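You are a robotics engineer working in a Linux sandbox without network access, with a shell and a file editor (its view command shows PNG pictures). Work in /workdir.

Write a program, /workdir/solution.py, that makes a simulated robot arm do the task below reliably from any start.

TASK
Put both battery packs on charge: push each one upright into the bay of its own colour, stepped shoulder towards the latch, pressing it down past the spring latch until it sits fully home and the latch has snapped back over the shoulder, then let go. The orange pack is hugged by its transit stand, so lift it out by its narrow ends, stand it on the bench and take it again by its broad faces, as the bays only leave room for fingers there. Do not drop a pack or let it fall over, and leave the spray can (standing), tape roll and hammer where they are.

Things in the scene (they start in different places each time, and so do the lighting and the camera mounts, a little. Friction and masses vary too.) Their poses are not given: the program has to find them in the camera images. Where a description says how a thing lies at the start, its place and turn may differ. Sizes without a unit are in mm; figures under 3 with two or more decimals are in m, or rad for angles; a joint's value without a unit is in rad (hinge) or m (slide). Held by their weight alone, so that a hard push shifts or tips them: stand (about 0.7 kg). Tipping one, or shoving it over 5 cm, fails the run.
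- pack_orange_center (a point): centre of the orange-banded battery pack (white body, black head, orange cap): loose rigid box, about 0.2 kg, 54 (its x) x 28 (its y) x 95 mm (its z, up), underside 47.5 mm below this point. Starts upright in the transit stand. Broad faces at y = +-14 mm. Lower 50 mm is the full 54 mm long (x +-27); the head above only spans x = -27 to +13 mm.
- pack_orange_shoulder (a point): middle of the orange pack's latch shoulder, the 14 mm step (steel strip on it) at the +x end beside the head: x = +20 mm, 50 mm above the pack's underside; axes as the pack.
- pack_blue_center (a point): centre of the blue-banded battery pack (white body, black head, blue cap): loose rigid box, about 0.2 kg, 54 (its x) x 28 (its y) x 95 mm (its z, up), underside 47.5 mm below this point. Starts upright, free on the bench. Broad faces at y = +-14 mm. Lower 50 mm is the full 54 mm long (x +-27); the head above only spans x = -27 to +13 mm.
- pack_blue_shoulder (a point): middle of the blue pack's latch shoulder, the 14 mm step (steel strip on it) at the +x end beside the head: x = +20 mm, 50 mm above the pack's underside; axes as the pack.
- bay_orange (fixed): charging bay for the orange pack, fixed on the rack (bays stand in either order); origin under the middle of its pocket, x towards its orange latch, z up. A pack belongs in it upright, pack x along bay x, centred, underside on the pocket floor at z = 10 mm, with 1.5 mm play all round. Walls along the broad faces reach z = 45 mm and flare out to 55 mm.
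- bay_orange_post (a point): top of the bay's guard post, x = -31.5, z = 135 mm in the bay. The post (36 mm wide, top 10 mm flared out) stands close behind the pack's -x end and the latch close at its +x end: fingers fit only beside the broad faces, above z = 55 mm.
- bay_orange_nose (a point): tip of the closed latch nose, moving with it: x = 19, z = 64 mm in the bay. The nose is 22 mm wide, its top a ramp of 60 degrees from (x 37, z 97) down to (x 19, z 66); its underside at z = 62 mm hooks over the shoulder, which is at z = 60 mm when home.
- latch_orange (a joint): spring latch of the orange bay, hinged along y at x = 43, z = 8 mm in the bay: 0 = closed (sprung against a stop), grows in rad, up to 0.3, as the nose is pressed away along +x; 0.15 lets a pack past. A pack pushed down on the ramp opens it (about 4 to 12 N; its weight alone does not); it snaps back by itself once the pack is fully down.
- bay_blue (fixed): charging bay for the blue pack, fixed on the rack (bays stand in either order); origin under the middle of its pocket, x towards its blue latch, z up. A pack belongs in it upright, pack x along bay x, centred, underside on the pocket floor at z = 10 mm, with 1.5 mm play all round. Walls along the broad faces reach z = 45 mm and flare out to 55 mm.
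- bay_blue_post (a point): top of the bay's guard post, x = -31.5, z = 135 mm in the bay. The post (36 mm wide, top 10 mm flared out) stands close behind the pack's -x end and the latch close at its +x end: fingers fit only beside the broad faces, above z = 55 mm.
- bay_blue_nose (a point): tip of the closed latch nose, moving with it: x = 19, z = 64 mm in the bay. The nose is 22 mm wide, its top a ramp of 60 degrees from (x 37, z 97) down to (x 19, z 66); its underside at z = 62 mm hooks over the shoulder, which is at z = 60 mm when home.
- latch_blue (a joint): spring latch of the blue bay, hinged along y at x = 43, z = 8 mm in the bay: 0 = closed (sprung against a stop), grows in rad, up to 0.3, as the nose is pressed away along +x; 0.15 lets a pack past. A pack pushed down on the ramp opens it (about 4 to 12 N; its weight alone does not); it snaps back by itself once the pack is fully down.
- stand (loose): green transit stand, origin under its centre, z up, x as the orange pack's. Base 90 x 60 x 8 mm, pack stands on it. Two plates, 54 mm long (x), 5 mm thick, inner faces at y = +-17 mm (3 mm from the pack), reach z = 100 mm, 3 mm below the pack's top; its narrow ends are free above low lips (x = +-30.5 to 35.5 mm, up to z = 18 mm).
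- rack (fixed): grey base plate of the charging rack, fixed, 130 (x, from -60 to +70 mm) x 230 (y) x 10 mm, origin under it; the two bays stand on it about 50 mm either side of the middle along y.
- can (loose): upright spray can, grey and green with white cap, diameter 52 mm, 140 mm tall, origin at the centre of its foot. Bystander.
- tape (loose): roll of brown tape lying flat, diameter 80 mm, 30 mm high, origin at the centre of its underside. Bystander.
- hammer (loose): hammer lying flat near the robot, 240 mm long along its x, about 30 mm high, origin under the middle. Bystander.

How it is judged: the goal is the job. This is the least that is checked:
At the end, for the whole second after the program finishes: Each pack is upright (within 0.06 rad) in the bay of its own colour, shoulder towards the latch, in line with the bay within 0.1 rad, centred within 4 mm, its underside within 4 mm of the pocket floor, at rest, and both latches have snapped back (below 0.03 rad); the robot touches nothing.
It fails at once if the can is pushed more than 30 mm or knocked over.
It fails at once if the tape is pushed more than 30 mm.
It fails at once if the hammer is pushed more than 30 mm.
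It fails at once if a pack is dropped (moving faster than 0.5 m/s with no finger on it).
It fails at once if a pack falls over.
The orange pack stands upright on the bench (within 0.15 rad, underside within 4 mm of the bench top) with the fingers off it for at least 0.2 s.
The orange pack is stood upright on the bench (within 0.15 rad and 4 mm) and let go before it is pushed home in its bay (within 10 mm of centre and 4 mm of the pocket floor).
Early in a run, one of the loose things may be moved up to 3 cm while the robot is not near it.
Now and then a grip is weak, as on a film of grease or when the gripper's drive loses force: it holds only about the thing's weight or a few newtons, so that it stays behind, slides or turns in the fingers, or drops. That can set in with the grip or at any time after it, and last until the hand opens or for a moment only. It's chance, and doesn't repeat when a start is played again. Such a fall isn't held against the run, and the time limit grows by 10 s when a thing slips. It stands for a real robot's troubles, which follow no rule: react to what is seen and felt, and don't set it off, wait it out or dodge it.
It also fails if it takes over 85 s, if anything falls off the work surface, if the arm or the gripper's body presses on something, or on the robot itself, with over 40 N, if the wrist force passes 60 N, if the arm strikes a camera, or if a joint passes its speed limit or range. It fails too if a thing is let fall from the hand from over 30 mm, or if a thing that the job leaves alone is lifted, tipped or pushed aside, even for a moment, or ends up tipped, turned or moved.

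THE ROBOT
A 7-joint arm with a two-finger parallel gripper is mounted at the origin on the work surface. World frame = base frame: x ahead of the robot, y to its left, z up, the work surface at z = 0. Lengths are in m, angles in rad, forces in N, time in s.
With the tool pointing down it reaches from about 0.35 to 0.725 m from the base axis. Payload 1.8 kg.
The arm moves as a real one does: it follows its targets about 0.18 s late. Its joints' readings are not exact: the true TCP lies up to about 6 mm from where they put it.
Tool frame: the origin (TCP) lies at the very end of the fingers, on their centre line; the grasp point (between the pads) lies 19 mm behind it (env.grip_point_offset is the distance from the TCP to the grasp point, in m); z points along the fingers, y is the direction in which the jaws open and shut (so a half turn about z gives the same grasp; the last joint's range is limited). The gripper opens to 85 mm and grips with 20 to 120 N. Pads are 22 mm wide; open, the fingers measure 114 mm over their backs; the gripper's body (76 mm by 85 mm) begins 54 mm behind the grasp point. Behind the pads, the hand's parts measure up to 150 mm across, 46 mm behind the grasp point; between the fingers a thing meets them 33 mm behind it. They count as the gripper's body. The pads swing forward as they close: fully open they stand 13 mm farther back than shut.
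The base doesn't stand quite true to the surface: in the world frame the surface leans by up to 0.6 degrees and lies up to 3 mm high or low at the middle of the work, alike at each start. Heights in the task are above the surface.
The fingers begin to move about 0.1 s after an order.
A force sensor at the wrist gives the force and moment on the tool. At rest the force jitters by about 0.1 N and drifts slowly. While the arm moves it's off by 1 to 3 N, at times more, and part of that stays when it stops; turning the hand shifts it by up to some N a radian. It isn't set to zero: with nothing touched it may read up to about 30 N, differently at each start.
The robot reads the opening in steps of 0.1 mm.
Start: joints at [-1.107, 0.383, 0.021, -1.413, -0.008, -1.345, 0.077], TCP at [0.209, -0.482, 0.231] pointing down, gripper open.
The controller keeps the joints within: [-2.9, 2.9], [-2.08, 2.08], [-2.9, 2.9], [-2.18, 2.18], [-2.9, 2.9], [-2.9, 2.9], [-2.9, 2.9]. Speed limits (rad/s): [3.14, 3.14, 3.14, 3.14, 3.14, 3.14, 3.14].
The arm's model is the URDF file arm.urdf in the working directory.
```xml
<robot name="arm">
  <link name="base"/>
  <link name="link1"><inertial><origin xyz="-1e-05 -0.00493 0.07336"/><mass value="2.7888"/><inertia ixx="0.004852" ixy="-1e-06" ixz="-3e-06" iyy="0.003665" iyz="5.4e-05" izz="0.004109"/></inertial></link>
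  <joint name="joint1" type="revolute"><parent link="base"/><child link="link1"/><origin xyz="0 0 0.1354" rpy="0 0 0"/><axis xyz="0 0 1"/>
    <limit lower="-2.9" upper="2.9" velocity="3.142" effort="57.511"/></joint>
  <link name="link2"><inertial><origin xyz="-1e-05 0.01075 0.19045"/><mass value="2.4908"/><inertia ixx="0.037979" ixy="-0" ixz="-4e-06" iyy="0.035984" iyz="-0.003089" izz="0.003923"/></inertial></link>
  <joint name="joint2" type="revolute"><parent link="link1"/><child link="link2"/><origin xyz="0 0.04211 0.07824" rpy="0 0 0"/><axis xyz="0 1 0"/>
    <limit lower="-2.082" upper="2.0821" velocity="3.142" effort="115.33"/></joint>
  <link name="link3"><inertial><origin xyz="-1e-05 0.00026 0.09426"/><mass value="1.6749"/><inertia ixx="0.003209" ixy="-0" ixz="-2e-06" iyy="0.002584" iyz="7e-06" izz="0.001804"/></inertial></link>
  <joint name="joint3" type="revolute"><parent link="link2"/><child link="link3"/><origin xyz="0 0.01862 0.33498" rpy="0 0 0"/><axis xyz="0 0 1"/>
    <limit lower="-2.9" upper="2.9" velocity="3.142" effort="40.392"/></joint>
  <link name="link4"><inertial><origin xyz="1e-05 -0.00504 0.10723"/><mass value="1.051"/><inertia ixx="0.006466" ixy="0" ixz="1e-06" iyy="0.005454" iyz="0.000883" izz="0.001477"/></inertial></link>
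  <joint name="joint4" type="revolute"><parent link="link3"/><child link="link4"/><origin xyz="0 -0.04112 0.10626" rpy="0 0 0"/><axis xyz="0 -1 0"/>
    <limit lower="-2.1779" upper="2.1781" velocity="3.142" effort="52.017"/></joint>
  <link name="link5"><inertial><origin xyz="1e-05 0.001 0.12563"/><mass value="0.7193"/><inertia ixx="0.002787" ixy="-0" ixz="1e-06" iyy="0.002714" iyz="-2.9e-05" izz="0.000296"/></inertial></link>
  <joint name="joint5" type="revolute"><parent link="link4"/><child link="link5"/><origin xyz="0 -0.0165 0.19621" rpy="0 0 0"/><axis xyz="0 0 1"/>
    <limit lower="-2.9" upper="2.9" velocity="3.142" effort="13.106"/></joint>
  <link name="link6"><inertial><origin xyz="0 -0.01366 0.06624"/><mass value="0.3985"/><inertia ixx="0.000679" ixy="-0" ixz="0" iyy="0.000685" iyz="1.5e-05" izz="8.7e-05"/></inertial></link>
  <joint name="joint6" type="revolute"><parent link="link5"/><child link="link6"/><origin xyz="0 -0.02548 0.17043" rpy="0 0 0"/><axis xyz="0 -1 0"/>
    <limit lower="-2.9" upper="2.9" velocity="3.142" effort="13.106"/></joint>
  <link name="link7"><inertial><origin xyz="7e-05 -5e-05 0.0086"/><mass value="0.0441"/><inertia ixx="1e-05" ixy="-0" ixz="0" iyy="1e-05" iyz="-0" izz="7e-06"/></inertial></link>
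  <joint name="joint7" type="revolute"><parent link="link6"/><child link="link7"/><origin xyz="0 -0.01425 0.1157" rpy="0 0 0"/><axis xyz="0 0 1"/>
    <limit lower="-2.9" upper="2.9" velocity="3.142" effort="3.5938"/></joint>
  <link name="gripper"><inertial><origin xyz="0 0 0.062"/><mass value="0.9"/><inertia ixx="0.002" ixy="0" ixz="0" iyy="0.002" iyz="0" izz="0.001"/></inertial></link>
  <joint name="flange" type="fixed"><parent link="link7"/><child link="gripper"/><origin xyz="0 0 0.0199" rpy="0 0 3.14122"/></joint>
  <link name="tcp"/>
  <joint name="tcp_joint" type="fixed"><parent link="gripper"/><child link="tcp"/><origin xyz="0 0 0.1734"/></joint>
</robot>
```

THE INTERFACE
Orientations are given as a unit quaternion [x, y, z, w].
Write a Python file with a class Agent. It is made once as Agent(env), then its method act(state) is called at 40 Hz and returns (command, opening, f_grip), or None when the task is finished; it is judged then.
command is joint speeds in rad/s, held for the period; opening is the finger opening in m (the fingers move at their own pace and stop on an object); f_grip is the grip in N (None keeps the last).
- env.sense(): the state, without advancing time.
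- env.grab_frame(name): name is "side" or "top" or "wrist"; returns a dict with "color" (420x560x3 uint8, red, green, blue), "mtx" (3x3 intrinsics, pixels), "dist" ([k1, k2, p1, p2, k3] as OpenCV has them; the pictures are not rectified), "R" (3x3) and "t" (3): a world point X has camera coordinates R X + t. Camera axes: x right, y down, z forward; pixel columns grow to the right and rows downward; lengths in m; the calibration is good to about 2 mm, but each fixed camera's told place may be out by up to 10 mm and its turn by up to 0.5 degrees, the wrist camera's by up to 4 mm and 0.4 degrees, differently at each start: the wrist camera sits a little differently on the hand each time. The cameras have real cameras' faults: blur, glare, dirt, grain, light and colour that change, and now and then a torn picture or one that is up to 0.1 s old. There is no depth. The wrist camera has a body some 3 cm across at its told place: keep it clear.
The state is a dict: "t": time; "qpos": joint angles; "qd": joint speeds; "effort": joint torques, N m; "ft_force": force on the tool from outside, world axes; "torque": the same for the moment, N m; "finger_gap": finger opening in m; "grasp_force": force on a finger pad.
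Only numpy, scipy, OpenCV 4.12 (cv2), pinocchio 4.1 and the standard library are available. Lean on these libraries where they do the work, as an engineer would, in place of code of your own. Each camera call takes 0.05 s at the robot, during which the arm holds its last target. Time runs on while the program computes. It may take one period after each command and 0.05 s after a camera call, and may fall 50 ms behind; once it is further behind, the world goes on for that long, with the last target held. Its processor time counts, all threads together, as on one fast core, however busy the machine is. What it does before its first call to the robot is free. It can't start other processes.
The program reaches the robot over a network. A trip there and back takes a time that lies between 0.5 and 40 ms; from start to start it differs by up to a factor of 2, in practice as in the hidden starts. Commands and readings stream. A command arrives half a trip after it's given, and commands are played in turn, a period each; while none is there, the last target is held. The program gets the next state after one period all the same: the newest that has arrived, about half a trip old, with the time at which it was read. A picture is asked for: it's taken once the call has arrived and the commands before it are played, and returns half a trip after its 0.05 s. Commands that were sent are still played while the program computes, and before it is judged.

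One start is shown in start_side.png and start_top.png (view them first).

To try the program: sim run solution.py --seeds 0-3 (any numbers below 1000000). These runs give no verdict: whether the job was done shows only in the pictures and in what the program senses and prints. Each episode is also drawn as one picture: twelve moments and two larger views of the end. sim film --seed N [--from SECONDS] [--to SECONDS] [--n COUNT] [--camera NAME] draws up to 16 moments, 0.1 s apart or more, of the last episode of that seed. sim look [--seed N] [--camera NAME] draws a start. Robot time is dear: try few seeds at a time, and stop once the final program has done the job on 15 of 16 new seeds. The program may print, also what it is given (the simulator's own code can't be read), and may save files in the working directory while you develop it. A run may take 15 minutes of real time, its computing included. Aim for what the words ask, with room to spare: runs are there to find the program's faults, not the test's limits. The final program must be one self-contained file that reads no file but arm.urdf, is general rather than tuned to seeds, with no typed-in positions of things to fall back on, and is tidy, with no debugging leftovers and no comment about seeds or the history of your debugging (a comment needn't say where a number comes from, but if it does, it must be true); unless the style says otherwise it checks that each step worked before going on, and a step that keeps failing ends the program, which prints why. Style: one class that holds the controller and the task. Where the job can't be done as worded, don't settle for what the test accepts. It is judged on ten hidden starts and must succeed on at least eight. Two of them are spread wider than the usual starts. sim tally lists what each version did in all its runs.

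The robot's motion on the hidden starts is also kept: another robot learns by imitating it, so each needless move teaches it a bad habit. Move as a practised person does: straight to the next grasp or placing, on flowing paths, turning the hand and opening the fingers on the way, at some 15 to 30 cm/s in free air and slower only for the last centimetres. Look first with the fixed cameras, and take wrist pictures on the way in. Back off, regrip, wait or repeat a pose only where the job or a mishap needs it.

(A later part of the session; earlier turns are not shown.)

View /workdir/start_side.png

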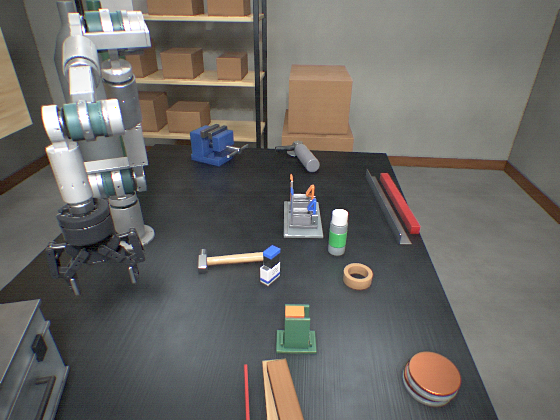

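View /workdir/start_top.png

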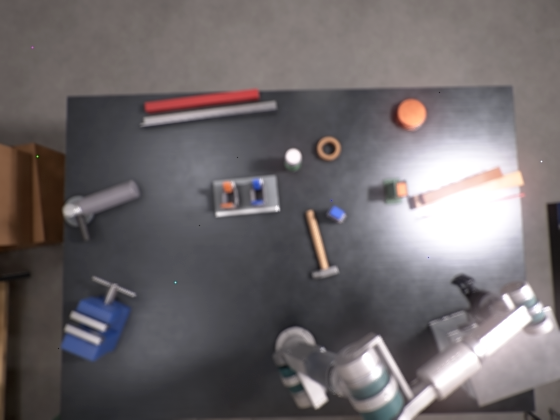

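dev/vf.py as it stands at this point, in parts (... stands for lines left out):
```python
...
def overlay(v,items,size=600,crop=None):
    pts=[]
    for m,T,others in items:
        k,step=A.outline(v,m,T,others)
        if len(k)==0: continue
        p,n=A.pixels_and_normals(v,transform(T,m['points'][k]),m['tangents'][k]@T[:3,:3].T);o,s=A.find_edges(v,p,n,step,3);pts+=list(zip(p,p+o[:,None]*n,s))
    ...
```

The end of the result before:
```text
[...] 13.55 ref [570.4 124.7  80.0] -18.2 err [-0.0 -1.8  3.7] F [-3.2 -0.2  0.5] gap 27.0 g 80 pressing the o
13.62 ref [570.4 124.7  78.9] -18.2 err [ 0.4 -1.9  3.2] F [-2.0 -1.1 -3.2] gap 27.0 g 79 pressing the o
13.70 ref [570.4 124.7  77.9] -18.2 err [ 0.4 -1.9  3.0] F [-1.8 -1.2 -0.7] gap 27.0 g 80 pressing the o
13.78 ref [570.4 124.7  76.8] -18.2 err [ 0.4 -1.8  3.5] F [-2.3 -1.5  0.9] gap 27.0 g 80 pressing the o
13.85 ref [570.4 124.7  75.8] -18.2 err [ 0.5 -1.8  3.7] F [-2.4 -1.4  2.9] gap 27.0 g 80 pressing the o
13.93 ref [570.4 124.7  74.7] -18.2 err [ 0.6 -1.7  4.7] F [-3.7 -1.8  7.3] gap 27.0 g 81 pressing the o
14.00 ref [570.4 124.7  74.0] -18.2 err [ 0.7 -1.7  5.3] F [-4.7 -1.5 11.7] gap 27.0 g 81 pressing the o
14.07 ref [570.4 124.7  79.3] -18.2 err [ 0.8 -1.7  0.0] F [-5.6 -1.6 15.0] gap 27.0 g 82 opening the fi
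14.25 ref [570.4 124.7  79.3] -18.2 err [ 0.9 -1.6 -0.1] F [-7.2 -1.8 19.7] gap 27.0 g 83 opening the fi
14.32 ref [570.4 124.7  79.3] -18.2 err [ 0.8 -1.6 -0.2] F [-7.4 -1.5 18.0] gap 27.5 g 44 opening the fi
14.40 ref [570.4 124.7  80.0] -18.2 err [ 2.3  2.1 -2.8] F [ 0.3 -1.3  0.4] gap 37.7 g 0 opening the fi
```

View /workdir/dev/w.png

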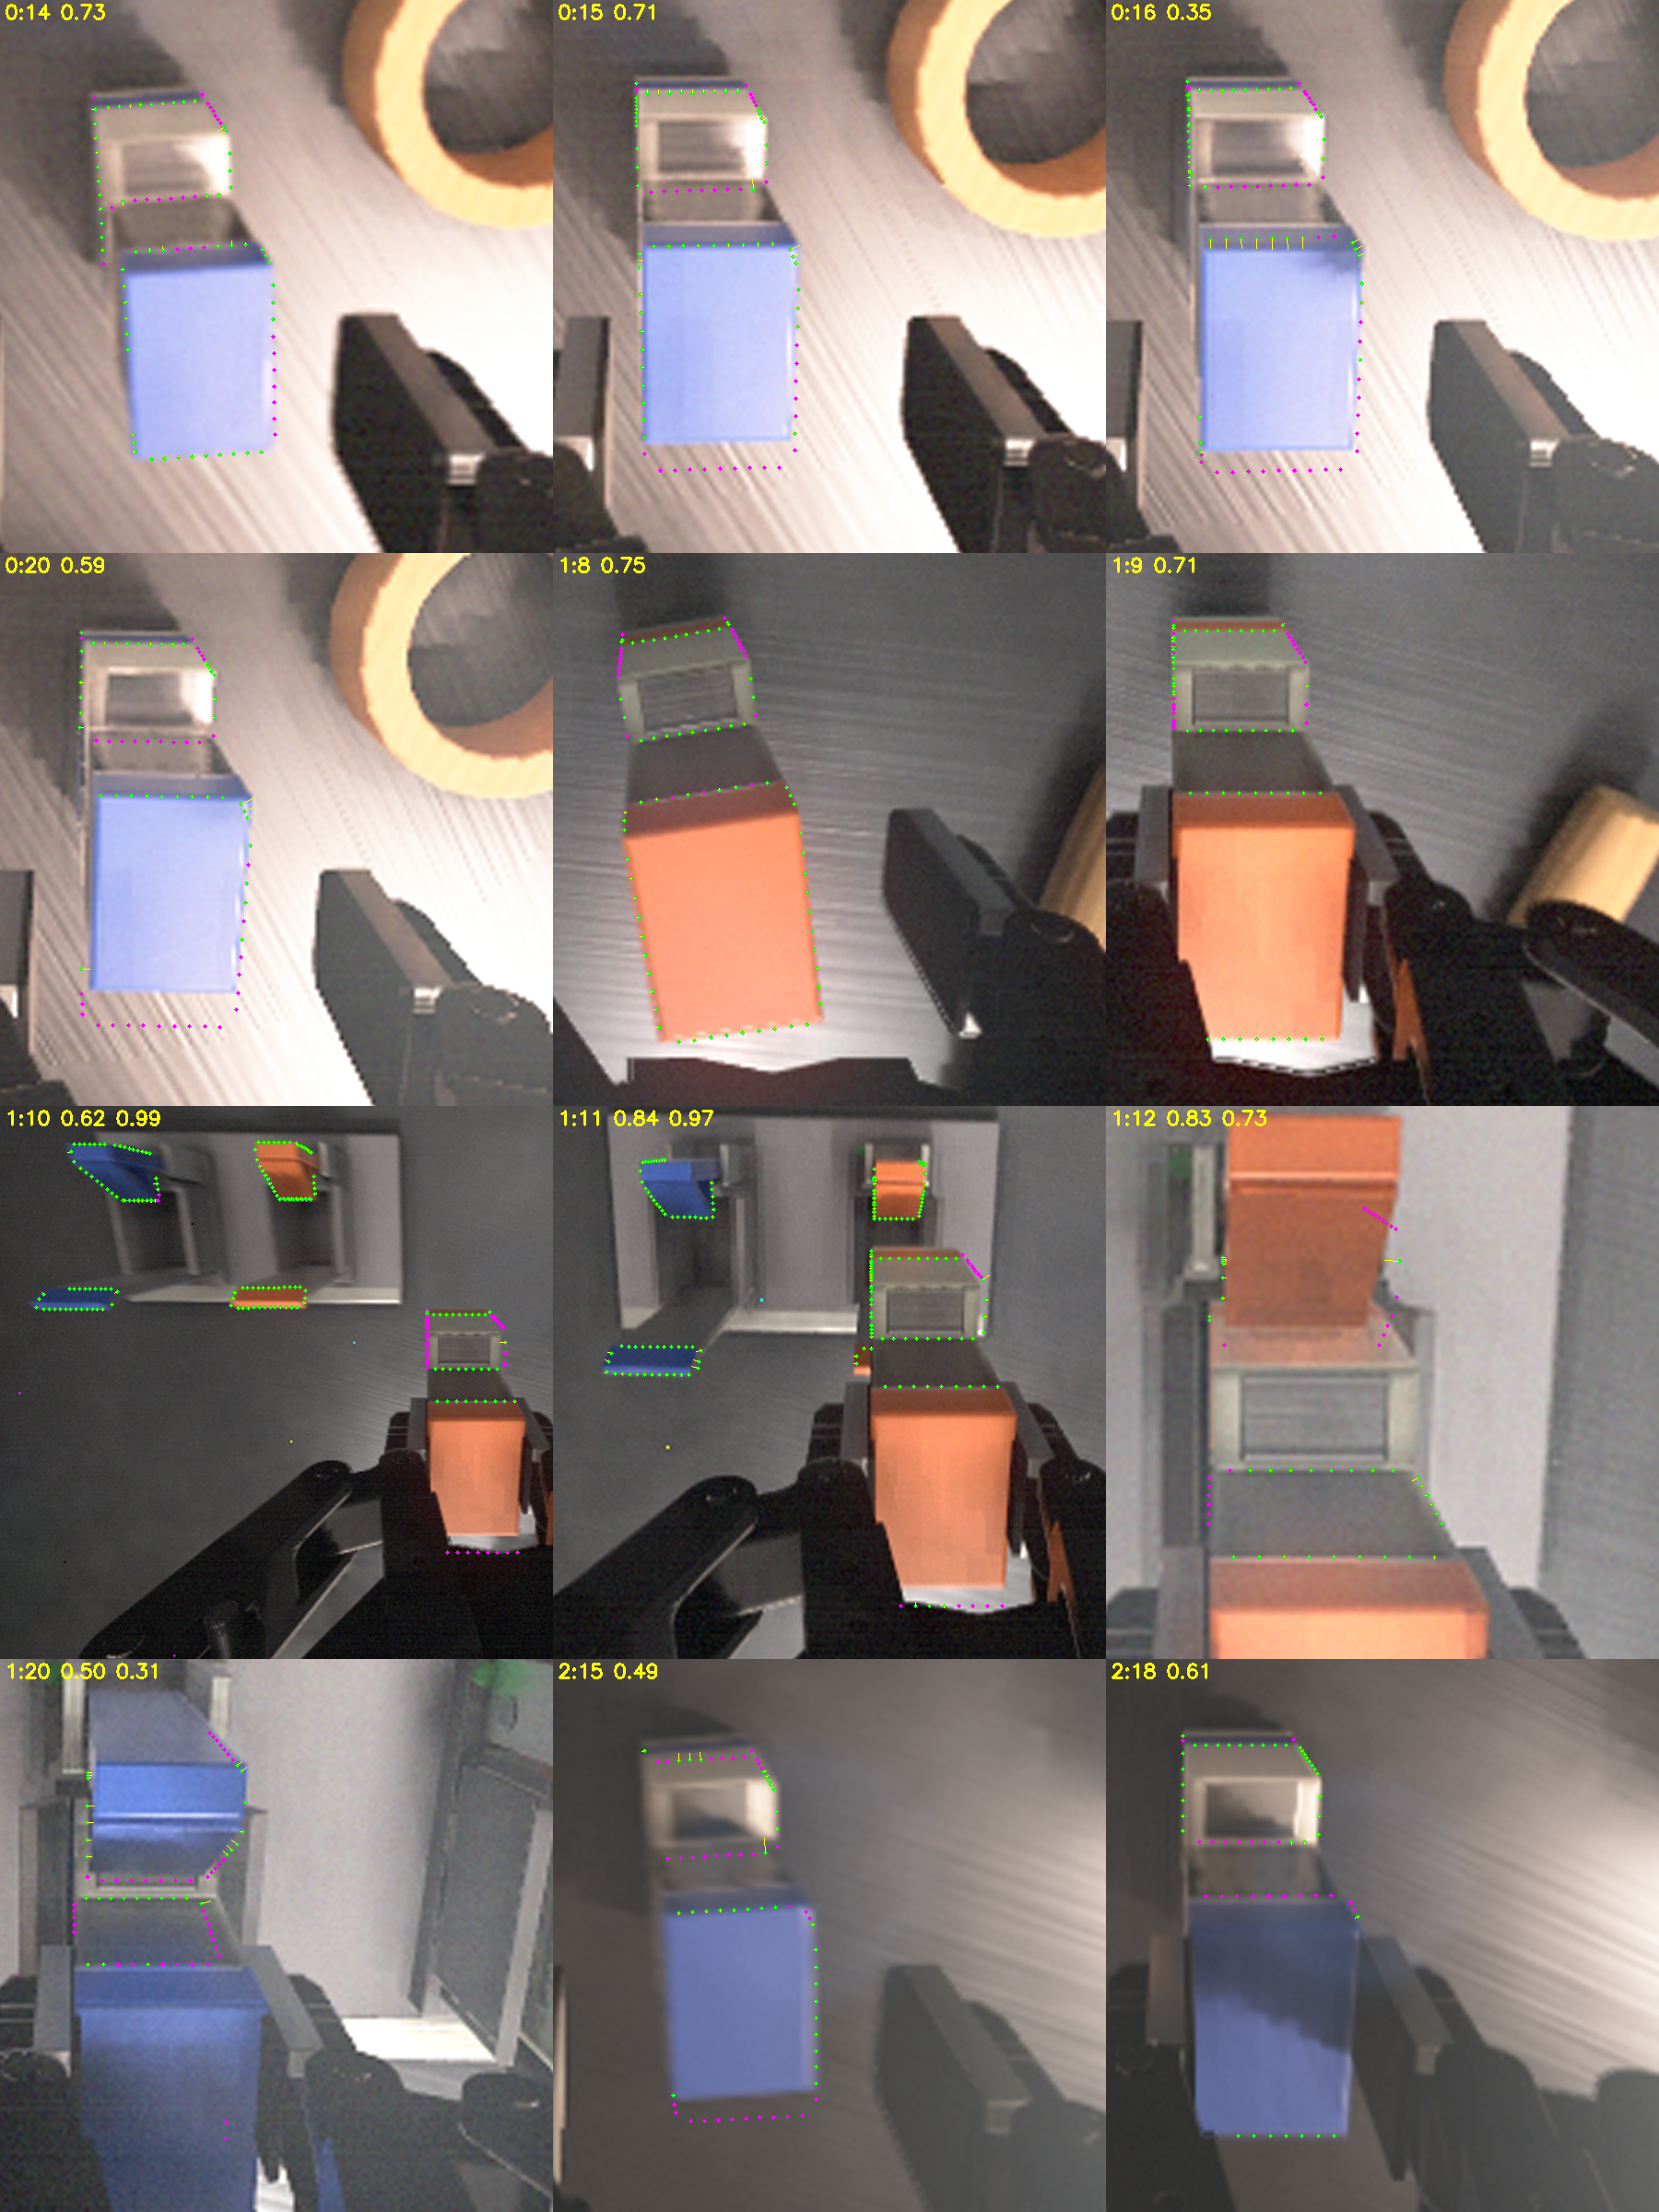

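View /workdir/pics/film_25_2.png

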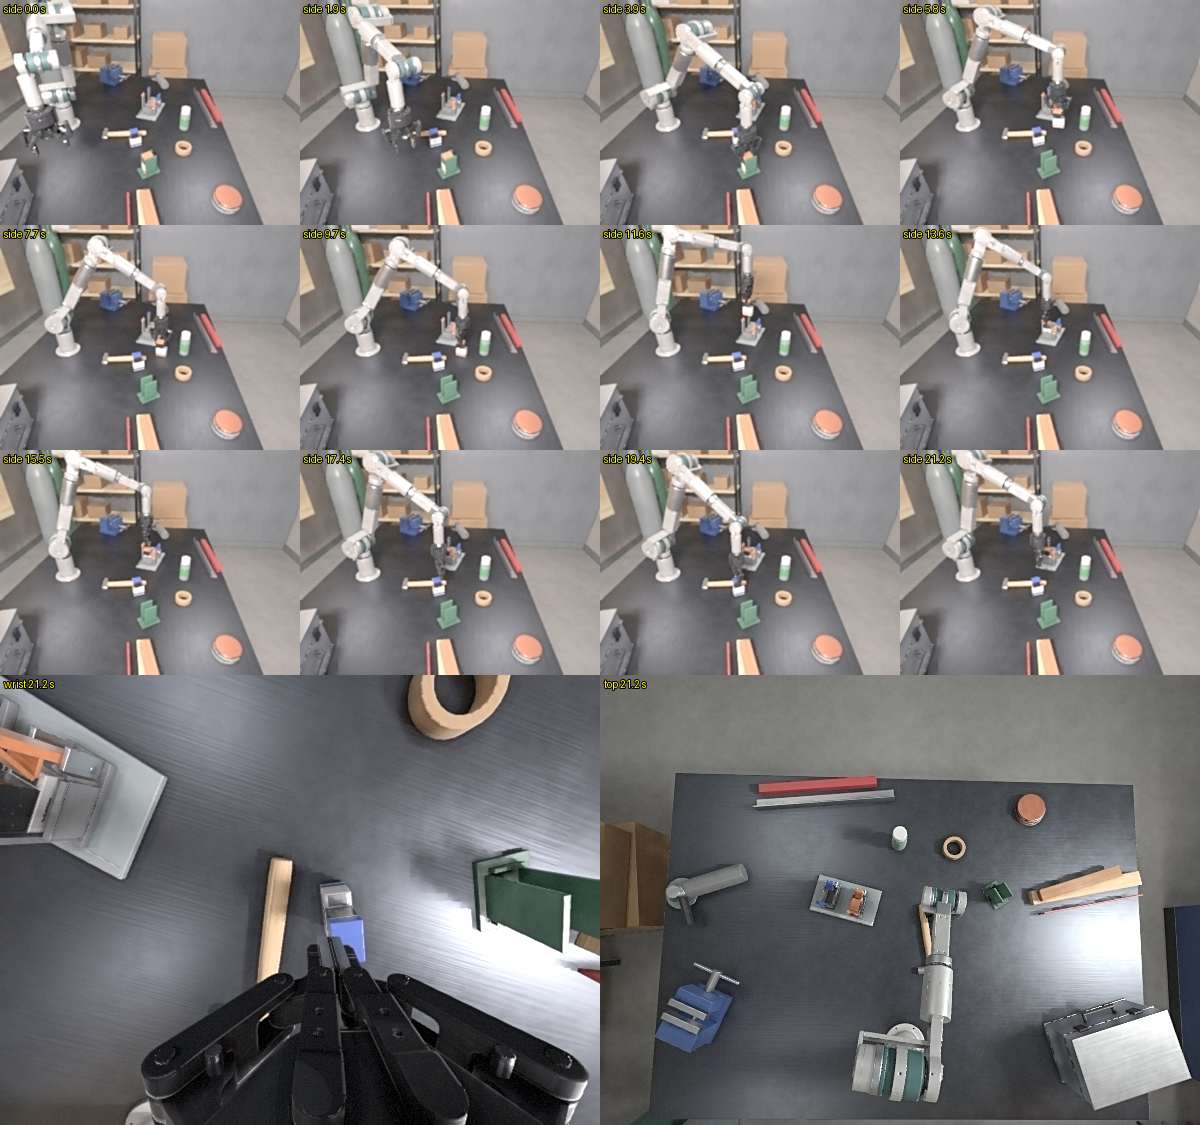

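```bash
cd /workdir; python3 - <<'E'
s=open('solution.py').read()
a=s.index('    def outline(');b=s.index('    def calibrate_mount')
s=s[:a]+'''    def outline(self, view, model, T, others):
        """The model's edge points that should show: index, weight, and the step in hue across each.

        The step is zero where only the brightness changes, as on a crease or between two greys.
        """
        scene = [(model, T), view["fingers"], *others]
        points = transform(T, model["points"])
        pixels, normals = self.pixels_and_normals(view, points, model["tangents"] @ T[:3, :3].T)
        length = norm(self.project(view, points + model["tangents"] @ T[:3, :3].T) - pixels, axis=1)
        depth = transform(inv(view["place"]), points)[:, 2]
        kept = np.flatnonzero((pixels > 6).all(1) & (pixels < np.array(view["rgb"].shape[1::-1]) - 7).all(1))
        kept = kept[self.cast(view, pixels[kept], scene)[0] > depth[kept] - 0.5 * MM]
        across = pixels[kept, None] + np.array([[-1.8], [-0.2], [0.2], [1.8]]) * normals[kept, None]
        paint, face = (values.reshape(-1, 4) for values in self.cast(view, across, scene)[1:])
        face = face * 8 + paint
        hues = self.tone(PAINT, brightness=0)
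        step = hues[paint[:, 2]] - hues[paint[:, 1]]
        coloured = norm(step, axis=1) > 0.1
        clean = ((face[:, 0] == face[:, 1]) & (face[:, 2] == face[:, 3]) & (face[:, 1] != face[:, 2])
                 & (paint != HAND).all(1) & (paint == model["point_paint"][kept, None]).any(1)
                 & ~np.isin(paint, (BENCH, BLACK, GREY)).all(1))
        step = step * (coloured / (norm(step, axis=1) + 1e-9))[:, None]
        weight = np.minimum(length[kept] / 4, 1.5) * np.where(coloured, 1.0, 0.5)
        return kept[clean], weight[clean], step[clean]

    def edge_profiles(self, view, pixels, normals, step, reach):
        """Colours along each normal in half pixels, and how much each place looks like the expected edge."""
        line = pixels[:, None] + np.arange(-reach - 2, reach + 2.1, 0.5)[:, None] * normals[:, None]
        along = (normals[:, ::-1] * [1, -1])[:, None]
        colours = sum(self.sample(view["rgb"], line + k * along) for k in (-1.2, 0, 1.2)) / 3
        level = np.log(colours + view["floor"])
        rise = level[:, 7:-1] - level[:, 1:-7]
        contrast = np.where(step.any(1)[:, None], np.einsum("nsc,nc->ns", rise, step), np.abs(rise.mean(2)) * 0.7)
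        return colours, np.log1p(np.maximum(contrast - 0.02, 0) / 0.05)

    def find_edges(self, view, pixels, normals, step, reach):
        """How far along each normal the expected edge lies, and whether it was seen at all."""
        colours, response = self.edge_profiles(view, pixels, normals, step, reach)
        offsets = np.arange(-reach, reach + 0.1, 0.5)
        best, rows = (response * (1 - 0.3 * (offsets / reach) ** 2)).argmax(1), np.arange(len(pixels))
        # The share of the far side's colour within a short window places the edge between pixels.
        window = colours[rows[:, None], best[:, None] + np.arange(9)]
        jump = window[:, -1] - window[:, 0]
        share = np.einsum("nsc,nc->ns", window - window[:, :1], jump) / ((jump ** 2).sum(1)[:, None] + 1e-6)
        return offsets[best] + 0.5 * (4.5 - np.clip(share, 0, 1).sum(1)), response[rows, best] > 0.5

    def vote(self, view, model, T, others, trials):
        """The one of the trial changes of pose and give that lays the outline on the strongest edges."""
        kept, weight, step = self.outline(view, model, T, others)
        if len(kept) < 12:
            return np.zeros(7)
        every = slice(None, None, len(kept) // 90 + 1)
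        kept, weight, step, reach = kept[every], weight[every], step[every], 28
        local = model["points"][kept]
        pixels, normals = self.pixels_and_normals(view, transform(T, local), model["tangents"][kept] @ T[:3, :3].T)
        response = self.edge_profiles(view, pixels, normals, step, reach)[1]
        response = cv2.GaussianBlur(response, (7, 1), 1.5) * weight[:, None] / weight.sum()
        response[:, [0, -1]] = 0
        # A point's offset along its normal is a ratio of two terms, both linear in the change.
        eye = inv(view["place"]) @ T
        moves = np.concatenate([np.broadcast_to(np.eye(3)[:, None], (3, *local.shape)),
                                np.cross(np.eye(3)[:, None], local), model["give"][None, kept]]) @ eye[:3, :3].T
        seen_at = transform(eye, local)
        sideways = ((moves[..., :2] - moves[..., 2:] * seen_at[:, :2] / seen_at[:, 2:]) * normals).sum(2)
        offsets = view["mtx"][0, 0] * (trials @ sideways) / (seen_at[:, 2] + trials @ moves[..., 2])
        index = np.clip(2 * (offsets + reach) + 0.5, 0, 4 * reach).astype(int)
        score = response[np.arange(len(kept)), index].sum(1)
        unlikely = np.square(trials / (np.abs(trials).max(0) + 1e-9)).sum(1)
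        return trials[(score * (1 - 0.03 * np.minimum(unlikely * 8, 1 + unlikely))).argmax()]

    def fit(self, view, model, prior, spread, trials, others=()):
        """Fits the model to the edges in a wrist picture: a vote among the trials, then least squares.

        `spread` is the uncertainty after the vote: along and about the model's axes, then along its `give`.
        Returns the share of the outline that was found in place, the pose, and the give taken up.
        """
        change = self.vote(view, model, prior, others, trials)
        voted = prior @ pin.SE3(pin.exp3(change[3:6]), change[:3]).homogeneous
        T, give = voted, change[6]
        kept, weight, step = self.outline(view, model, T, others)
        if len(kept) < 12:
            return 0.0, prior, 0.0
        local, loose = model["points"][kept], model["give"][kept]
        stiffness = np.diag(1 / np.square(spread))
        for reach in (3, 2):
            pixels, normals = self.pixels_and_normals(view, transform(T, local + give * loose),
                                                      model["tangents"][kept] @ T[:3, :3].T)
            offsets, seen = self.find_edges(view, pixels, normals, step, reach)
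            edges = pixels + offsets[:, None] * normals
            for scale in (0.8, 0.55, 0.4):
                nudged = local + give * loose + np.vstack([np.zeros(3), 0.1 * MM * np.eye(3)])[:, None]
                misses = ((edges - self.project(view, transform(T, nudged))) * normals).sum(2)
                slope = (misses[0] - misses[1:]).T / (0.1 * MM)
                J = np.c_[slope, np.cross(local, slope), (slope * loose).sum(1)]
                weighted = J.T * (0.5 * weight * seen / (1 + (misses[0] / (scale * reach)) ** 2) ** 2)
                moved = np.r_[pin.log6(inv(voted) @ T).vector, give - change[6]]
                update = np.linalg.solve(weighted @ J + stiffness, weighted @ misses[0] - stiffness @ moved)
                T, give = T @ pin.exp6(update[:6]).homogeneous, give + update[6]
        return float(np.average(seen & (np.abs(misses[0]) < 1.2), weights=weight)), T, give

'''+s[b:]
a=s.index('    def cast(');b=s.index('    @staticmethod\n    def sample')
s=s[:a]+'''    def cast(view, pixels, scene):
        """Depth, paint and face number of what the pixels' rays hit among the (model, pose) pairs."""
        rays = np.ones((pixels.size // 2, 3), np.float32)
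        if len(rays):
            rays[:, :2] = cv2.undistortPoints(pixels.reshape(-1, 1, 2), view["mtx"], view["dist"])[:, 0]
        depth, paint, face = np.full(len(rays), np.inf), np.full(len(rays), BENCH), np.zeros(len(rays), int)
        for model, T in scene:
            eye = inv(T) @ view["place"]
            normals = model["planes"][..., :3]
            slope = np.float32(normals @ eye[:3, :3]) @ rays.T
            slope[slope == 0] = 1e-9
            reach = np.float32(model["planes"][..., 3] - normals @ eye[:3, 3])[..., None] / slope
            entries = np.where(slope < 0, reach, 0)
            enter = entries.max(1)
            enter[enter >= np.where(slope > 0, reach, np.inf).min(1)] = np.inf
            hit = np.flatnonzero(enter.min(0) < depth)
            prism = enter[:, hit].argmin(0)
            depth[hit], paint[hit] = enter[prism, hit], model["paint"][prism]
            face[hit] = model["faces"][prism, entries[prism, :, hit].argmax(1)]
        return depth, paint, face

'''+s[b:]
s=s.replace("tangents += [(b - a) / length] * count","tangents += [(b - a) / (count + 1)] * count")
s=s.replace("count = int(np.clip(length / ((3 if a is a0 and b is a1 else 4) * MM), 1, 12))","count = int(np.clip(norm(b - a) / (4 * MM), 1, 10))").replace("                        length = norm(b - a)\n","")
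s=s.replace('''        points = np.array(points)
        return dict(planes=planes,''','''        points = np.array(points)
        faces = np.rint(2 * planes[..., :3]).astype(int) @ [25, 5, 1]    # parallel faces share a number
        return dict(planes=planes, faces=faces,''')
s=s.replace("along = self.project(view, points + MM * tangents) - pixels","along = self.project(view, points + tangents) - pixels")
s=s.replace("(end - start) / norm(end - start, axis=1)[:, None])[1]","0.1 * (end - start))[1]")
s=s.replace('''inv, norm = np''','''def trials(x=(0,), y=(0,), z=(0,), roll=(0,), pitch=(0,), yaw=(0,), give=(0,)):
    """All combinations of changes to a pose: along its axes (mm), about them (degrees), and in its give."""
    changes = np.stack(np.meshgrid(x, y, z, roll, pitch, yaw, give), -1).reshape(-1, 7)
    return changes * ([MM] * 3 + [np.pi / 180] * 3 + [1])


def span(limit, step):
    return np.arange(-limit, limit + step / 2, step)


inv, norm = np''')
a=s.index('# Uncertainty of a pose');b=s.index('GOOD_FIT')
s=s[:a]+s[b:]
s=s.replace("DOWN = np.diag([1.0, -1.0, -1.0, 1.0])\n",'''DOWN = np.diag([1.0, -1.0, -1.0, 1.0])

# For each kind of fit: the spread of the least squares and the trials of the vote (see Agent.fit).
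STANDING = ([0.01, 0.01, 0.004, 0.01, 0.01, 0.1, 1.0],
            trials(x=span(12, 1.5), y=span(12, 1.5), z=span(4, 4), yaw=span(8, 4)))
RACK = ([0.01, 0.01, 0.005, 0.012, 0.012, 0.1, 0.003],
        trials(x=span(14, 2), y=span(14, 2), z=span(5, 5), yaw=span(4, 2), give=span(3, 3) * MM))
HELD_BROAD = ([0.003, 0.001, 0.003, 0.008, 0.015, 0.008, 1.0],
              trials(x=span(8, 1), z=span(24, 2), pitch=span(8, 2)))
HELD_NARROW = ([0.001, 0.003, 0.003, 0.015, 0.008, 0.008, 1.0],
               trials(y=span(8, 1), z=span(24, 2), roll=span(8, 2)))
LATCH = ([0.5 * MM] * 3 + [0.003] * 3 + [0.03], trials(y=span(3, 1), give=np.arange(-0.04, 0.2, 0.008)))
''')
open('solution.py','w').write(s)
E
cd dev; sed -i 's/k,step=A.outline/k,w,step=A.outline/' vf.py; cat > t_fit.py <<'E'
from vf import *
rng=np.random.default_rng(0)
def V(f):
    v=view_of(f);v['fingers']=A.solid(A.hand_prisms(f['st']['finger_gap']),False),v['hand'];return v
ims=[];tt=[]
for s in sys.argv[1:]:
    D=load('run_'+s);best={}
    for f in D['fits']: best.setdefault((f[0],f[1]),[]).append(f)
    A.set_rack(np.sign(list(f for f in D['fits'] if f[1]=='rack')[0][2]['points'][0,1])*.05)
    for (i,name),fs in best.items():
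        f=fs[0];v=V(D['F'][i]);prior=f[3];held=name in('orange','blue') and f[4][0]<.01
        others=[]
        if name=='stand': m,k=A.stand_model,STANDING
        elif name=='rack':
            m,k=A.rack_model,RACK;others=[(A.pack_model[ORANGE],lastheld)];rack=f[6][1]
        elif name=='other':
            c=f[2]['paint'][0];m=A.solid(A.latch_prisms(c));m["give"] = np.cross([0, 1, 0], m["points"] - np.array([43, 0, 8]) * MM);k=LATCH;others=[(A.pack_model[c],lastheld)]
        else:
            m=A.pack_model[ORANGE if name=='orange' else BLUE];k=STANDING
            if held:
                h=DOWN@inv(v['hand'])@prior;nar=abs(h[0,0])<.5;k=HELD_NARROW if nar else HELD_BROAD
                prior=v['hand']@DOWN@(pose(0,7e-3*np.sign(h[1,0]),-.064,np.pi/2*np.sign(h[1,0])) if nar else pose(.001,0,-.064))
                if len(f[5]): others=[(A.solid(A.stand_prisms(),False) if len(f[5][0][0]['paint'])==3 else A.rack_model,f[5][0][1])]
        t=time.process_time();q,T,g=A.fit(v,m,prior,*k,others);tt.append(time.process_time()-t)
        if held: lastheld=T
        out=[]
        for _ in range(5):
            d=k[1][rng.integers(len(k[1]))]*.6;q2,T2,g2=A.fit(v,m,prior@pin.exp6(d[:6]).homogeneous,*k,others);out.append('%.1f'%(1e3*norm(T2[:3,3]-T[:3,3])))
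        fl=''
        if k is STANDING: fl='flip %.2f'%A.fit(v,m,A.turned(A.upright(T),[np.pi])[0],*k)[0]+' ncc %.2f/%.2f'%tuple(A.match(v,m,X,.004)[0] for X in A.turned(A.upright(T),[0,np.pi]))
        print(s,i,name,'H' if held else ' ','%.2f'%q,show(DOWN@inv(v['hand'])@T if held else T),'%.3f'%g,'|',*out,fl)
print(np.mean(tt),np.max(tt))
E
OMP_NUM_THREADS=1 python3 t_fit.py 0 1 2 3 5
```

```text
0 3 stand   0.95 [ 503.5 -340.1    6.6    0.4   -0.    25.1] 0.000 | 0.8 1.0 0.8 0.8 0.8 flip 0.48 ncc 0.79/0.65
0 4 stand   0.91 [ 503.3 -341.6    7.2    0.4    0.4   24.9] 0.000 | 0.2 0.3 0.4 0.1 0.6 flip 0.49 ncc 0.78/0.70
0 5 orange H 0.95 [  1.5   6.8 -65.4  -0.3  -0.   90. ] 0.000 | 5.8 5.5 1.1 9.4 9.2 
0 6 orange H 0.96 [  0.4   7.  -65.5   0.3  -0.   90. ] 0.000 | 0.7 0.0 0.9 0.1 0.8 
0 7 orange   0.90 [476.3 -54.1  -2.5  -0.2   0.6 -16.6] 0.000 | 0.1 0.1 0.1 0.1 0.1 flip 0.77 ncc 0.88/0.82
0 8 orange H 0.87 [  1.2  -0.  -64.7  -0.    0.5   0. ] 0.000 | 0.2 0.4 0.1 0.5 0.2 
0 9 orange H 0.90 [  1.3  -0.1 -64.9   0.    0.4   0. ] 0.000 | 0.2 0.6 0.3 0.4 0.2 
0 9 rack   0.80 [587.4 171.1   7.6   0.    0.1 -17.9] 0.001 | 0.9 0.2 1.0 1.3 0.9 
0 10 orange H 0.87 [  1.2   0.1 -64.9  -0.    0.5   0. ] 0.000 | 0.7 0.6 0.1 0.5 0.2 
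0 10 rack   0.93 [587.3 171.2   4.3   0.    0.  -17.7] 0.000 | 4.2 1.1 2.9 1.5 3.0 
0 11 orange H 0.81 [  1.2  -0.  -64.4   0.    0.6   0. ] 0.000 | 2.9 19.9 1.2 2.1 8.4 
0 11 other   0.75 [572.1 123.4   5.9  -0.1   0.1 -17.9] 0.009 | 0.5 0.2 0.4 0.5 0.4 
0 14 blue   0.94 [ 585.3 -141.1   -4.3    0.1    0.5   60.7] 0.000 | 1.2 1.0 2.0 0.5 1.3 flip 0.69 ncc 0.60/0.65
0 15 blue   0.94 [ 586.  -138.    -0.     0.4   -0.    61.2] 0.000 | 0.6 0.4 0.2 0.5 0.4 flip 0.78 ncc 0.61/0.68
0 16 blue   0.65 [ 584.8 -138.2    7.3    0.    -0.5   61.2] 0.000 | 7.9 7.5 8.7 8.3 2.9 flip 0.78 ncc 0.51/0.60
0 17 blue   0.71 [ 584.6 -137.6    8.9    0.    -0.7   60.9] 0.000 | 11.2 10.1 9.1 11.8 9.6 flip 0.78 ncc 0.53/0.62
0 18 blue   0.97 [ 586.3 -138.3   -0.5    0.1   -0.1   60.9] 0.000 | 0.1 0.2 0.2 0.2 11.3 flip 0.78 ncc 0.55/0.60
0 19 blue   0.97 [ 586.3 -138.5   -0.5    0.1   -0.    60.6] 0.000 | 13.3 0.5 0.8 1.2 0.4 flip 0.78 ncc 0.56/0.60
0 20 blue   0.95 [ 586.4 -138.3   -0.2    0.    -0.    60.7] 0.000 | 0.4 0.3 0.4 0.7 0.1 flip 0.78 ncc 0.54/0.58
1 3 stand   0.97 [ 579.3 -331.6    5.2   -0.2    0.   -25.7] 0.000 | 0.7 0.8 0.7 0.5 0.1 flip 0.67 ncc 0.71/0.71
1 4 stand   0.90 [ 572.5 -334.2    5.7   -0.2    0.4  -25.2] 0.000 | 0.1 0.1 0.4 0.3 0.1 flip 0.58 ncc 0.85/0.86
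1 5 stand   0.90 [ 572.7 -334.1    5.6   -0.1    0.5  -25.2] 0.000 | 0.2 0.3 0.3 0.2 0.2 flip 0.51 ncc 0.84/0.85
1 6 orange H 1.00 [ -5.9   7.3 -67.1   2.3   0.1  90. ] 0.000 | 1.1 1.0 2.9 2.7 0.8 
1 7 orange H 0.89 [ -0.2   6.9 -64.2  -0.4  -0.   90. ] 0.000 | 0.5 0.3 0.5 0.5 0.2 
1 8 orange   0.99 [515.8  30.2  -3.2  -0.1   0.9  15.7] 0.000 | 0.2 0.1 0.1 0.0 0.0 flip 0.72 ncc 0.62/0.69
1 9 orange H 0.98 [  1.8   0.5 -64.8  -0.    0.7   0. ] 0.000 | 0.3 0.4 0.4 0.2 0.2 
1 10 orange H 0.92 [  1.8   0.3 -64.6  -0.    0.8   0. ] 0.000 | 0.4 0.6 0.4 0.9 5.0 
1 10 rack   0.94 [551.4 253.7   8.7   0.    0.5  16.4] -0.001 | 0.5 0.6 0.5 0.7 0.6 
1 11 orange H 0.96 [  1.7   0.3 -64.4  -0.    0.9   0. ] 0.000 | 0.3 0.5 0.5 0.6 10.1 
1 11 rack   0.97 [553.3 253.5  10.5   0.    0.1  15.8] -0.001 | 3.0 1.7 1.7 2.9 0.0 
1 12 orange H 0.94 [  0.6   0.  -62.9  -0.    2.2  -0.1] 0.000 | 13.6 0.9 0.4 1.1 7.5 
1 12 other   0.64 [565.9 206.3   7.4   0.1   0.1  16.1] 0.074 | 0.1 0.3 0.1 0.7 0.0 
1 15 blue   0.81 [ 596.7 -164.7    0.1    0.2    0.  -172. ] 0.000 | 1.2 3.6 3.3 0.7 1.9 flip 0.68 ncc 0.84/0.74
1 16 blue   0.94 [ 596.  -163.1   -0.1    0.     0.1 -172.6] 0.000 | 0.5 0.8 0.4 0.8 0.7 flip 0.86 ncc 0.92/0.86
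1 17 blue H 0.93 [  0.8   0.4 -66.8  -0.   -0.5   0.1] 0.000 | 0.2 0.5 0.7 0.2 0.6 
1 18 blue H 0.94 [  0.8   0.4 -65.5  -0.   -0.1   0. ] 0.000 | 1.6 0.1 0.2 0.2 0.2 
1 18 rack   0.89 [552.7 253.7   6.7   0.    0.1  16.1] -0.001 | 1.9 2.7 0.3 2.3 2.0 
1 19 blue H 0.98 [  0.5   0.6 -67.   -0.   -0.3   0. ] 0.000 | 0.2 0.6 0.4 0.4 0.4 
1 19 rack   0.89 [552.8 254.1   6.3  -0.1   0.1  16.4] -0.001 | 2.1 3.1 2.0 0.2 1.0 
1 20 blue H 0.83 [  0.6   0.1 -65.   -0.    0.2  -0. ] 0.000 | 6.2 1.4 0.7 1.2 21.7 
1 20 other   0.90 [538.3 303.4   6.7  -0.   -0.   16.5] 0.021 | 0.1 0.0 0.2 0.1 0.1 
2 3 stand   0.76 [ 518.2 -321.7    5.2    0.2    0.1   31.8] 0.000 | 0.7 1.9 10.8 0.2 1.4 flip 0.45 ncc 0.89/0.81
2 4 stand   0.79 [ 517.3 -322.7    6.1    0.     0.8   31.8] 0.000 | 1.2 0.1 0.2 0.4 0.4 flip 0.41 ncc 0.84/0.85
2 5 orange H 0.88 [  0.7   7.  -64.6  -0.1   0.1  89.9] 0.000 | 7.6 7.4 2.2 7.1 6.6 
2 6 orange H 0.98 [  0.5   6.7 -65.1  -0.1   0.   89.9] 0.000 | 0.4 0.6 0.2 0.4 0.2 
2 7 orange   0.92 [566.9   0.8  -3.5  -0.2   0.5 -16.9] 0.000 | 0.1 0.0 0.0 0.0 0.1 flip 0.67 ncc 0.85/0.80
2 8 orange H 0.89 [  1.1  -0.2 -64.3   0.    0.3  -0. ] 0.000 | 0.2 0.3 0.3 0.1 0.2 
2 9 orange H 0.89 [  1.1  -0.3 -64.2   0.    0.3  -0. ] 0.000 | 0.2 0.3 0.3 0.0 0.2 
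2 9 rack   0.90 [486.4 214.3   3.7  -0.    0.1 -15.6] -0.000 | 1.5 0.3 1.8 2.1 3.6 
2 10 orange H 0.90 [  1.1  -0.2 -64.3   0.    0.3  -0. ] 0.000 | 0.2 0.1 0.1 0.3 0.4 
2 10 rack   0.88 [486.6 214.    5.3  -0.1   0.1 -15.6] -0.000 | 0.1 0.0 1.5 1.0 1.7 
2 11 orange H 0.94 [ -1.2  -0.1 -64.4   0.    1.8  -0. ] 0.000 | 1.9 0.9 2.4 0.6 0.9 
2 11 other   0.91 [472.4 166.8   3.8  -0.1   0.  -15.8] 0.009 | 0.2 0.4 0.6 0.0 0.2 
2 14 blue   0.89 [ 446.5 -135.8   -3.1   -0.     0.4   25.1] 0.000 | 15.7 0.2 2.5 5.6 17.4 flip 0.47 ncc 0.36/0.30
2 15 blue   0.94 [ 446.8 -134.7   -2.6    0.     0.4   24. ] 0.000 | 3.0 1.1 1.1 17.5 1.6 flip 0.76 ncc 0.75/0.75
2 16 blue   0.98 [ 447.5 -133.7   -0.3   -0.     0.5   24. ] 0.000 | 0.3 0.7 1.3 15.0 0.4 flip 0.79 ncc 0.77/0.77
2 17 blue   0.90 [ 446.6 -134.3   -2.6    0.2    0.4   24.3] 0.000 | 1.1 2.0 3.3 0.3 3.6 flip 0.78 ncc 0.76/0.74
2 18 blue H 0.86 [  0.5  -0.4 -89.4   0.1  -0.4   0. ] 0.000 | 0.1 1.2 0.4 16.5 27.5 
3 3 stand   0.83 [ 588.8 -228.2    8.8   -0.     0.3  -15. ] 0.000 | 3.2 0.7 5.8 3.3 2.1 flip 0.58 ncc 0.71/0.63
3 4 stand   0.97 [ 590.  -226.     5.3    0.     0.7  -14.9] 0.000 | 0.8 0.0 0.8 0.2 0.2 flip 0.50 ncc 0.86/0.79
3 5 orange H 0.97 [  0.3   6.9 -66.3  -2.1   0.   89.9] 0.000 | 3.2 0.3 3.3 0.7 1.4 
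3 6 orange H 0.98 [ -2.3   6.8 -66.7  -0.5  -0.   89.9] 0.000 | 0.6 0.9 0.8 0.1 0.7 
3 7 orange   0.95 [521.   39.8  -3.6  -0.1   0.7   5.4] 0.000 | 0.1 0.1 0.0 0.1 0.1 flip 0.62 ncc 0.89/0.86
3 8 orange H 0.92 [  1.6  -0.2 -65.1   0.1   0.2   0.1] 0.000 | 0.7 0.2 0.2 0.3 1.0 
3 9 orange H 0.95 [  1.6  -0.2 -64.4   0.    0.7  -0.1] 0.000 | 0.0 0.4 0.2 0.4 0.1 
3 9 rack   0.80 [550.  276.1   7.   -0.1   0.5   5.5] -0.001 | 0.4 0.0 0.7 0.3 0.1 
3 10 orange H 0.90 [  1.3  -0.1 -64.2   0.    0.9  -0. ] 0.000 | 0.2 0.4 0.3 0.2 0.1 
3 10 rack   0.82 [551.1 276.3   6.4   0.    0.2   5.3] -0.001 | 1.9 4.4 1.9 8.1 4.3 
3 11 orange H 0.79 [  0.6   0.  -55.6  -0.    4.   -0. ] 0.000 | 8.8 0.7 9.6 9.5 1.6 
3 11 other   0.92 [555.1 225.6   5.4  -0.    0.1   5.2] 0.018 | 0.3 0.1 0.1 0.1 0.1 
3 14 blue   0.97 [658.  -17.5  -2.2  -0.2  -0.4 -64. ] 0.000 | 1.8 0.5 1.4 1.1 1.4 flip 0.70 ncc 0.49/0.41
3 15 blue   0.89 [656.9 -17.5  -4.2   0.1   0.1 -61.7] 0.000 | 1.1 1.5 0.5 2.7 3.7 flip 0.80 ncc 0.72/0.57
3 16 blue H 0.96 [ -0.1  -6.8 -65.1  -1.6  -0.2 -90.2] 0.000 | 0.9 0.8 0.9 0.9 0.6 
3 17 blue H 0.95 [  0.3  -6.7 -64.1  -1.7  -0.2 -90.2] 0.000 | 1.0 1.8 0.4 0.2 0.6 
3 18 blue   0.90 [566.2  44.   -5.3  -0.    0.2   5.2] 0.000 | 0.1 0.2 0.1 0.1 0.1 flip 0.80 ncc 0.81/0.73
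3 19 blue H 0.85 [  1.9  -0.1 -63.5   0.    0.2   0. ] 0.000 | 0.5 9.6 0.7 0.5 0.8 
3 20 blue H 0.85 [  1.8  -0.1 -62.7  -0.    0.9  -0. ] 0.000 | 0.4 0.0 0.2 0.5 0.2 
3 20 rack   0.88 [551.  277.2   6.1  -0.    0.2   5.3] -0.000 | 1.7 1.5 1.1 1.9 1.6 
3 21 blue H 0.92 [  1.9  -0.  -62.5  -0.    0.7  -0. ] 0.000 | 0.4 0.7 0.7 0.3 0.6 
3 21 rack   0.86 [551.7 276.9   5.3  -0.1   0.1   5.1] -0.001 | 1.3 1.2 0.8 2.2 1.4 
3 22 blue H 0.85 [  0.8   0.  -61.7  -0.    2.1  -0. ] 0.000 | 0.9 1.8 5.7 1.1 3.2 
3 22 other   0.83 [546.6 327.4   3.8  -0.2  -0.1   5.2] 0.012 | 0.2 0.2 0.1 0.2 0.2 
5 3 stand   0.91 [ 525.8 -335.2   10.9   -0.1    0.    -7.7] 0.000 | 5.7 5.7 0.2 2.5 2.4 flip 0.66 ncc 0.84/0.75
5 4 stand   0.92 [ 528.6 -332.4    5.5    0.2    0.6   -7.7] 0.000 | 0.4 0.3 0.0 0.0 0.2 flip 0.48 ncc 0.86/0.85
5 5 orange H 0.84 [ -1.3   7.  -66.   -0.1   0.   89.9] 0.000 | 4.2 3.5 6.1 1.7 6.1 
5 6 orange H 0.90 [ -0.8   6.9 -65.7  -0.4   0.   89.9] 0.000 | 0.3 1.1 0.1 1.2 0.4 
5 7 orange   0.95 [ 421.5 -189.6   -1.6   -0.1    0.6   -6.4] 0.000 | 0.1 0.1 0.0 0.1 0.1 flip 0.76 ncc 0.73/0.74
5 8 orange H 0.92 [  1.7  -0.1 -64.3  -0.    0.6  -0. ] 0.000 | 0.6 0.3 0.5 0.3 0.1 
5 9 orange H 0.84 [  1.9  -0.1 -68.4  -0.    0.4  -0. ] 0.000 | 0.4 0.9 0.2 0.1 0.3 
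5 9 rack   0.88 [512.9 201.9   7.7  -0.1   0.2  -7.7] -0.003 | 3.0 2.4 1.2 0.1 3.3 
5 10 orange H 0.85 [  1.9  -0.  -67.9  -0.    0.6  -0. ] 0.000 | 3.7 0.1 3.8 15.0 1.2 
5 10 rack   0.90 [512.9 201.7   7.   -0.1   0.2  -7.8] -0.003 | 1.3 0.1 0.5 0.8 0.5 
5 11 orange H 0.61 [  3.2   0.  -67.8  -0.   -0.2  -0. ] 0.000 | 7.0 1.6 6.3 1.8 1.6 
0.017689363182795695 0.05978683600000001
```

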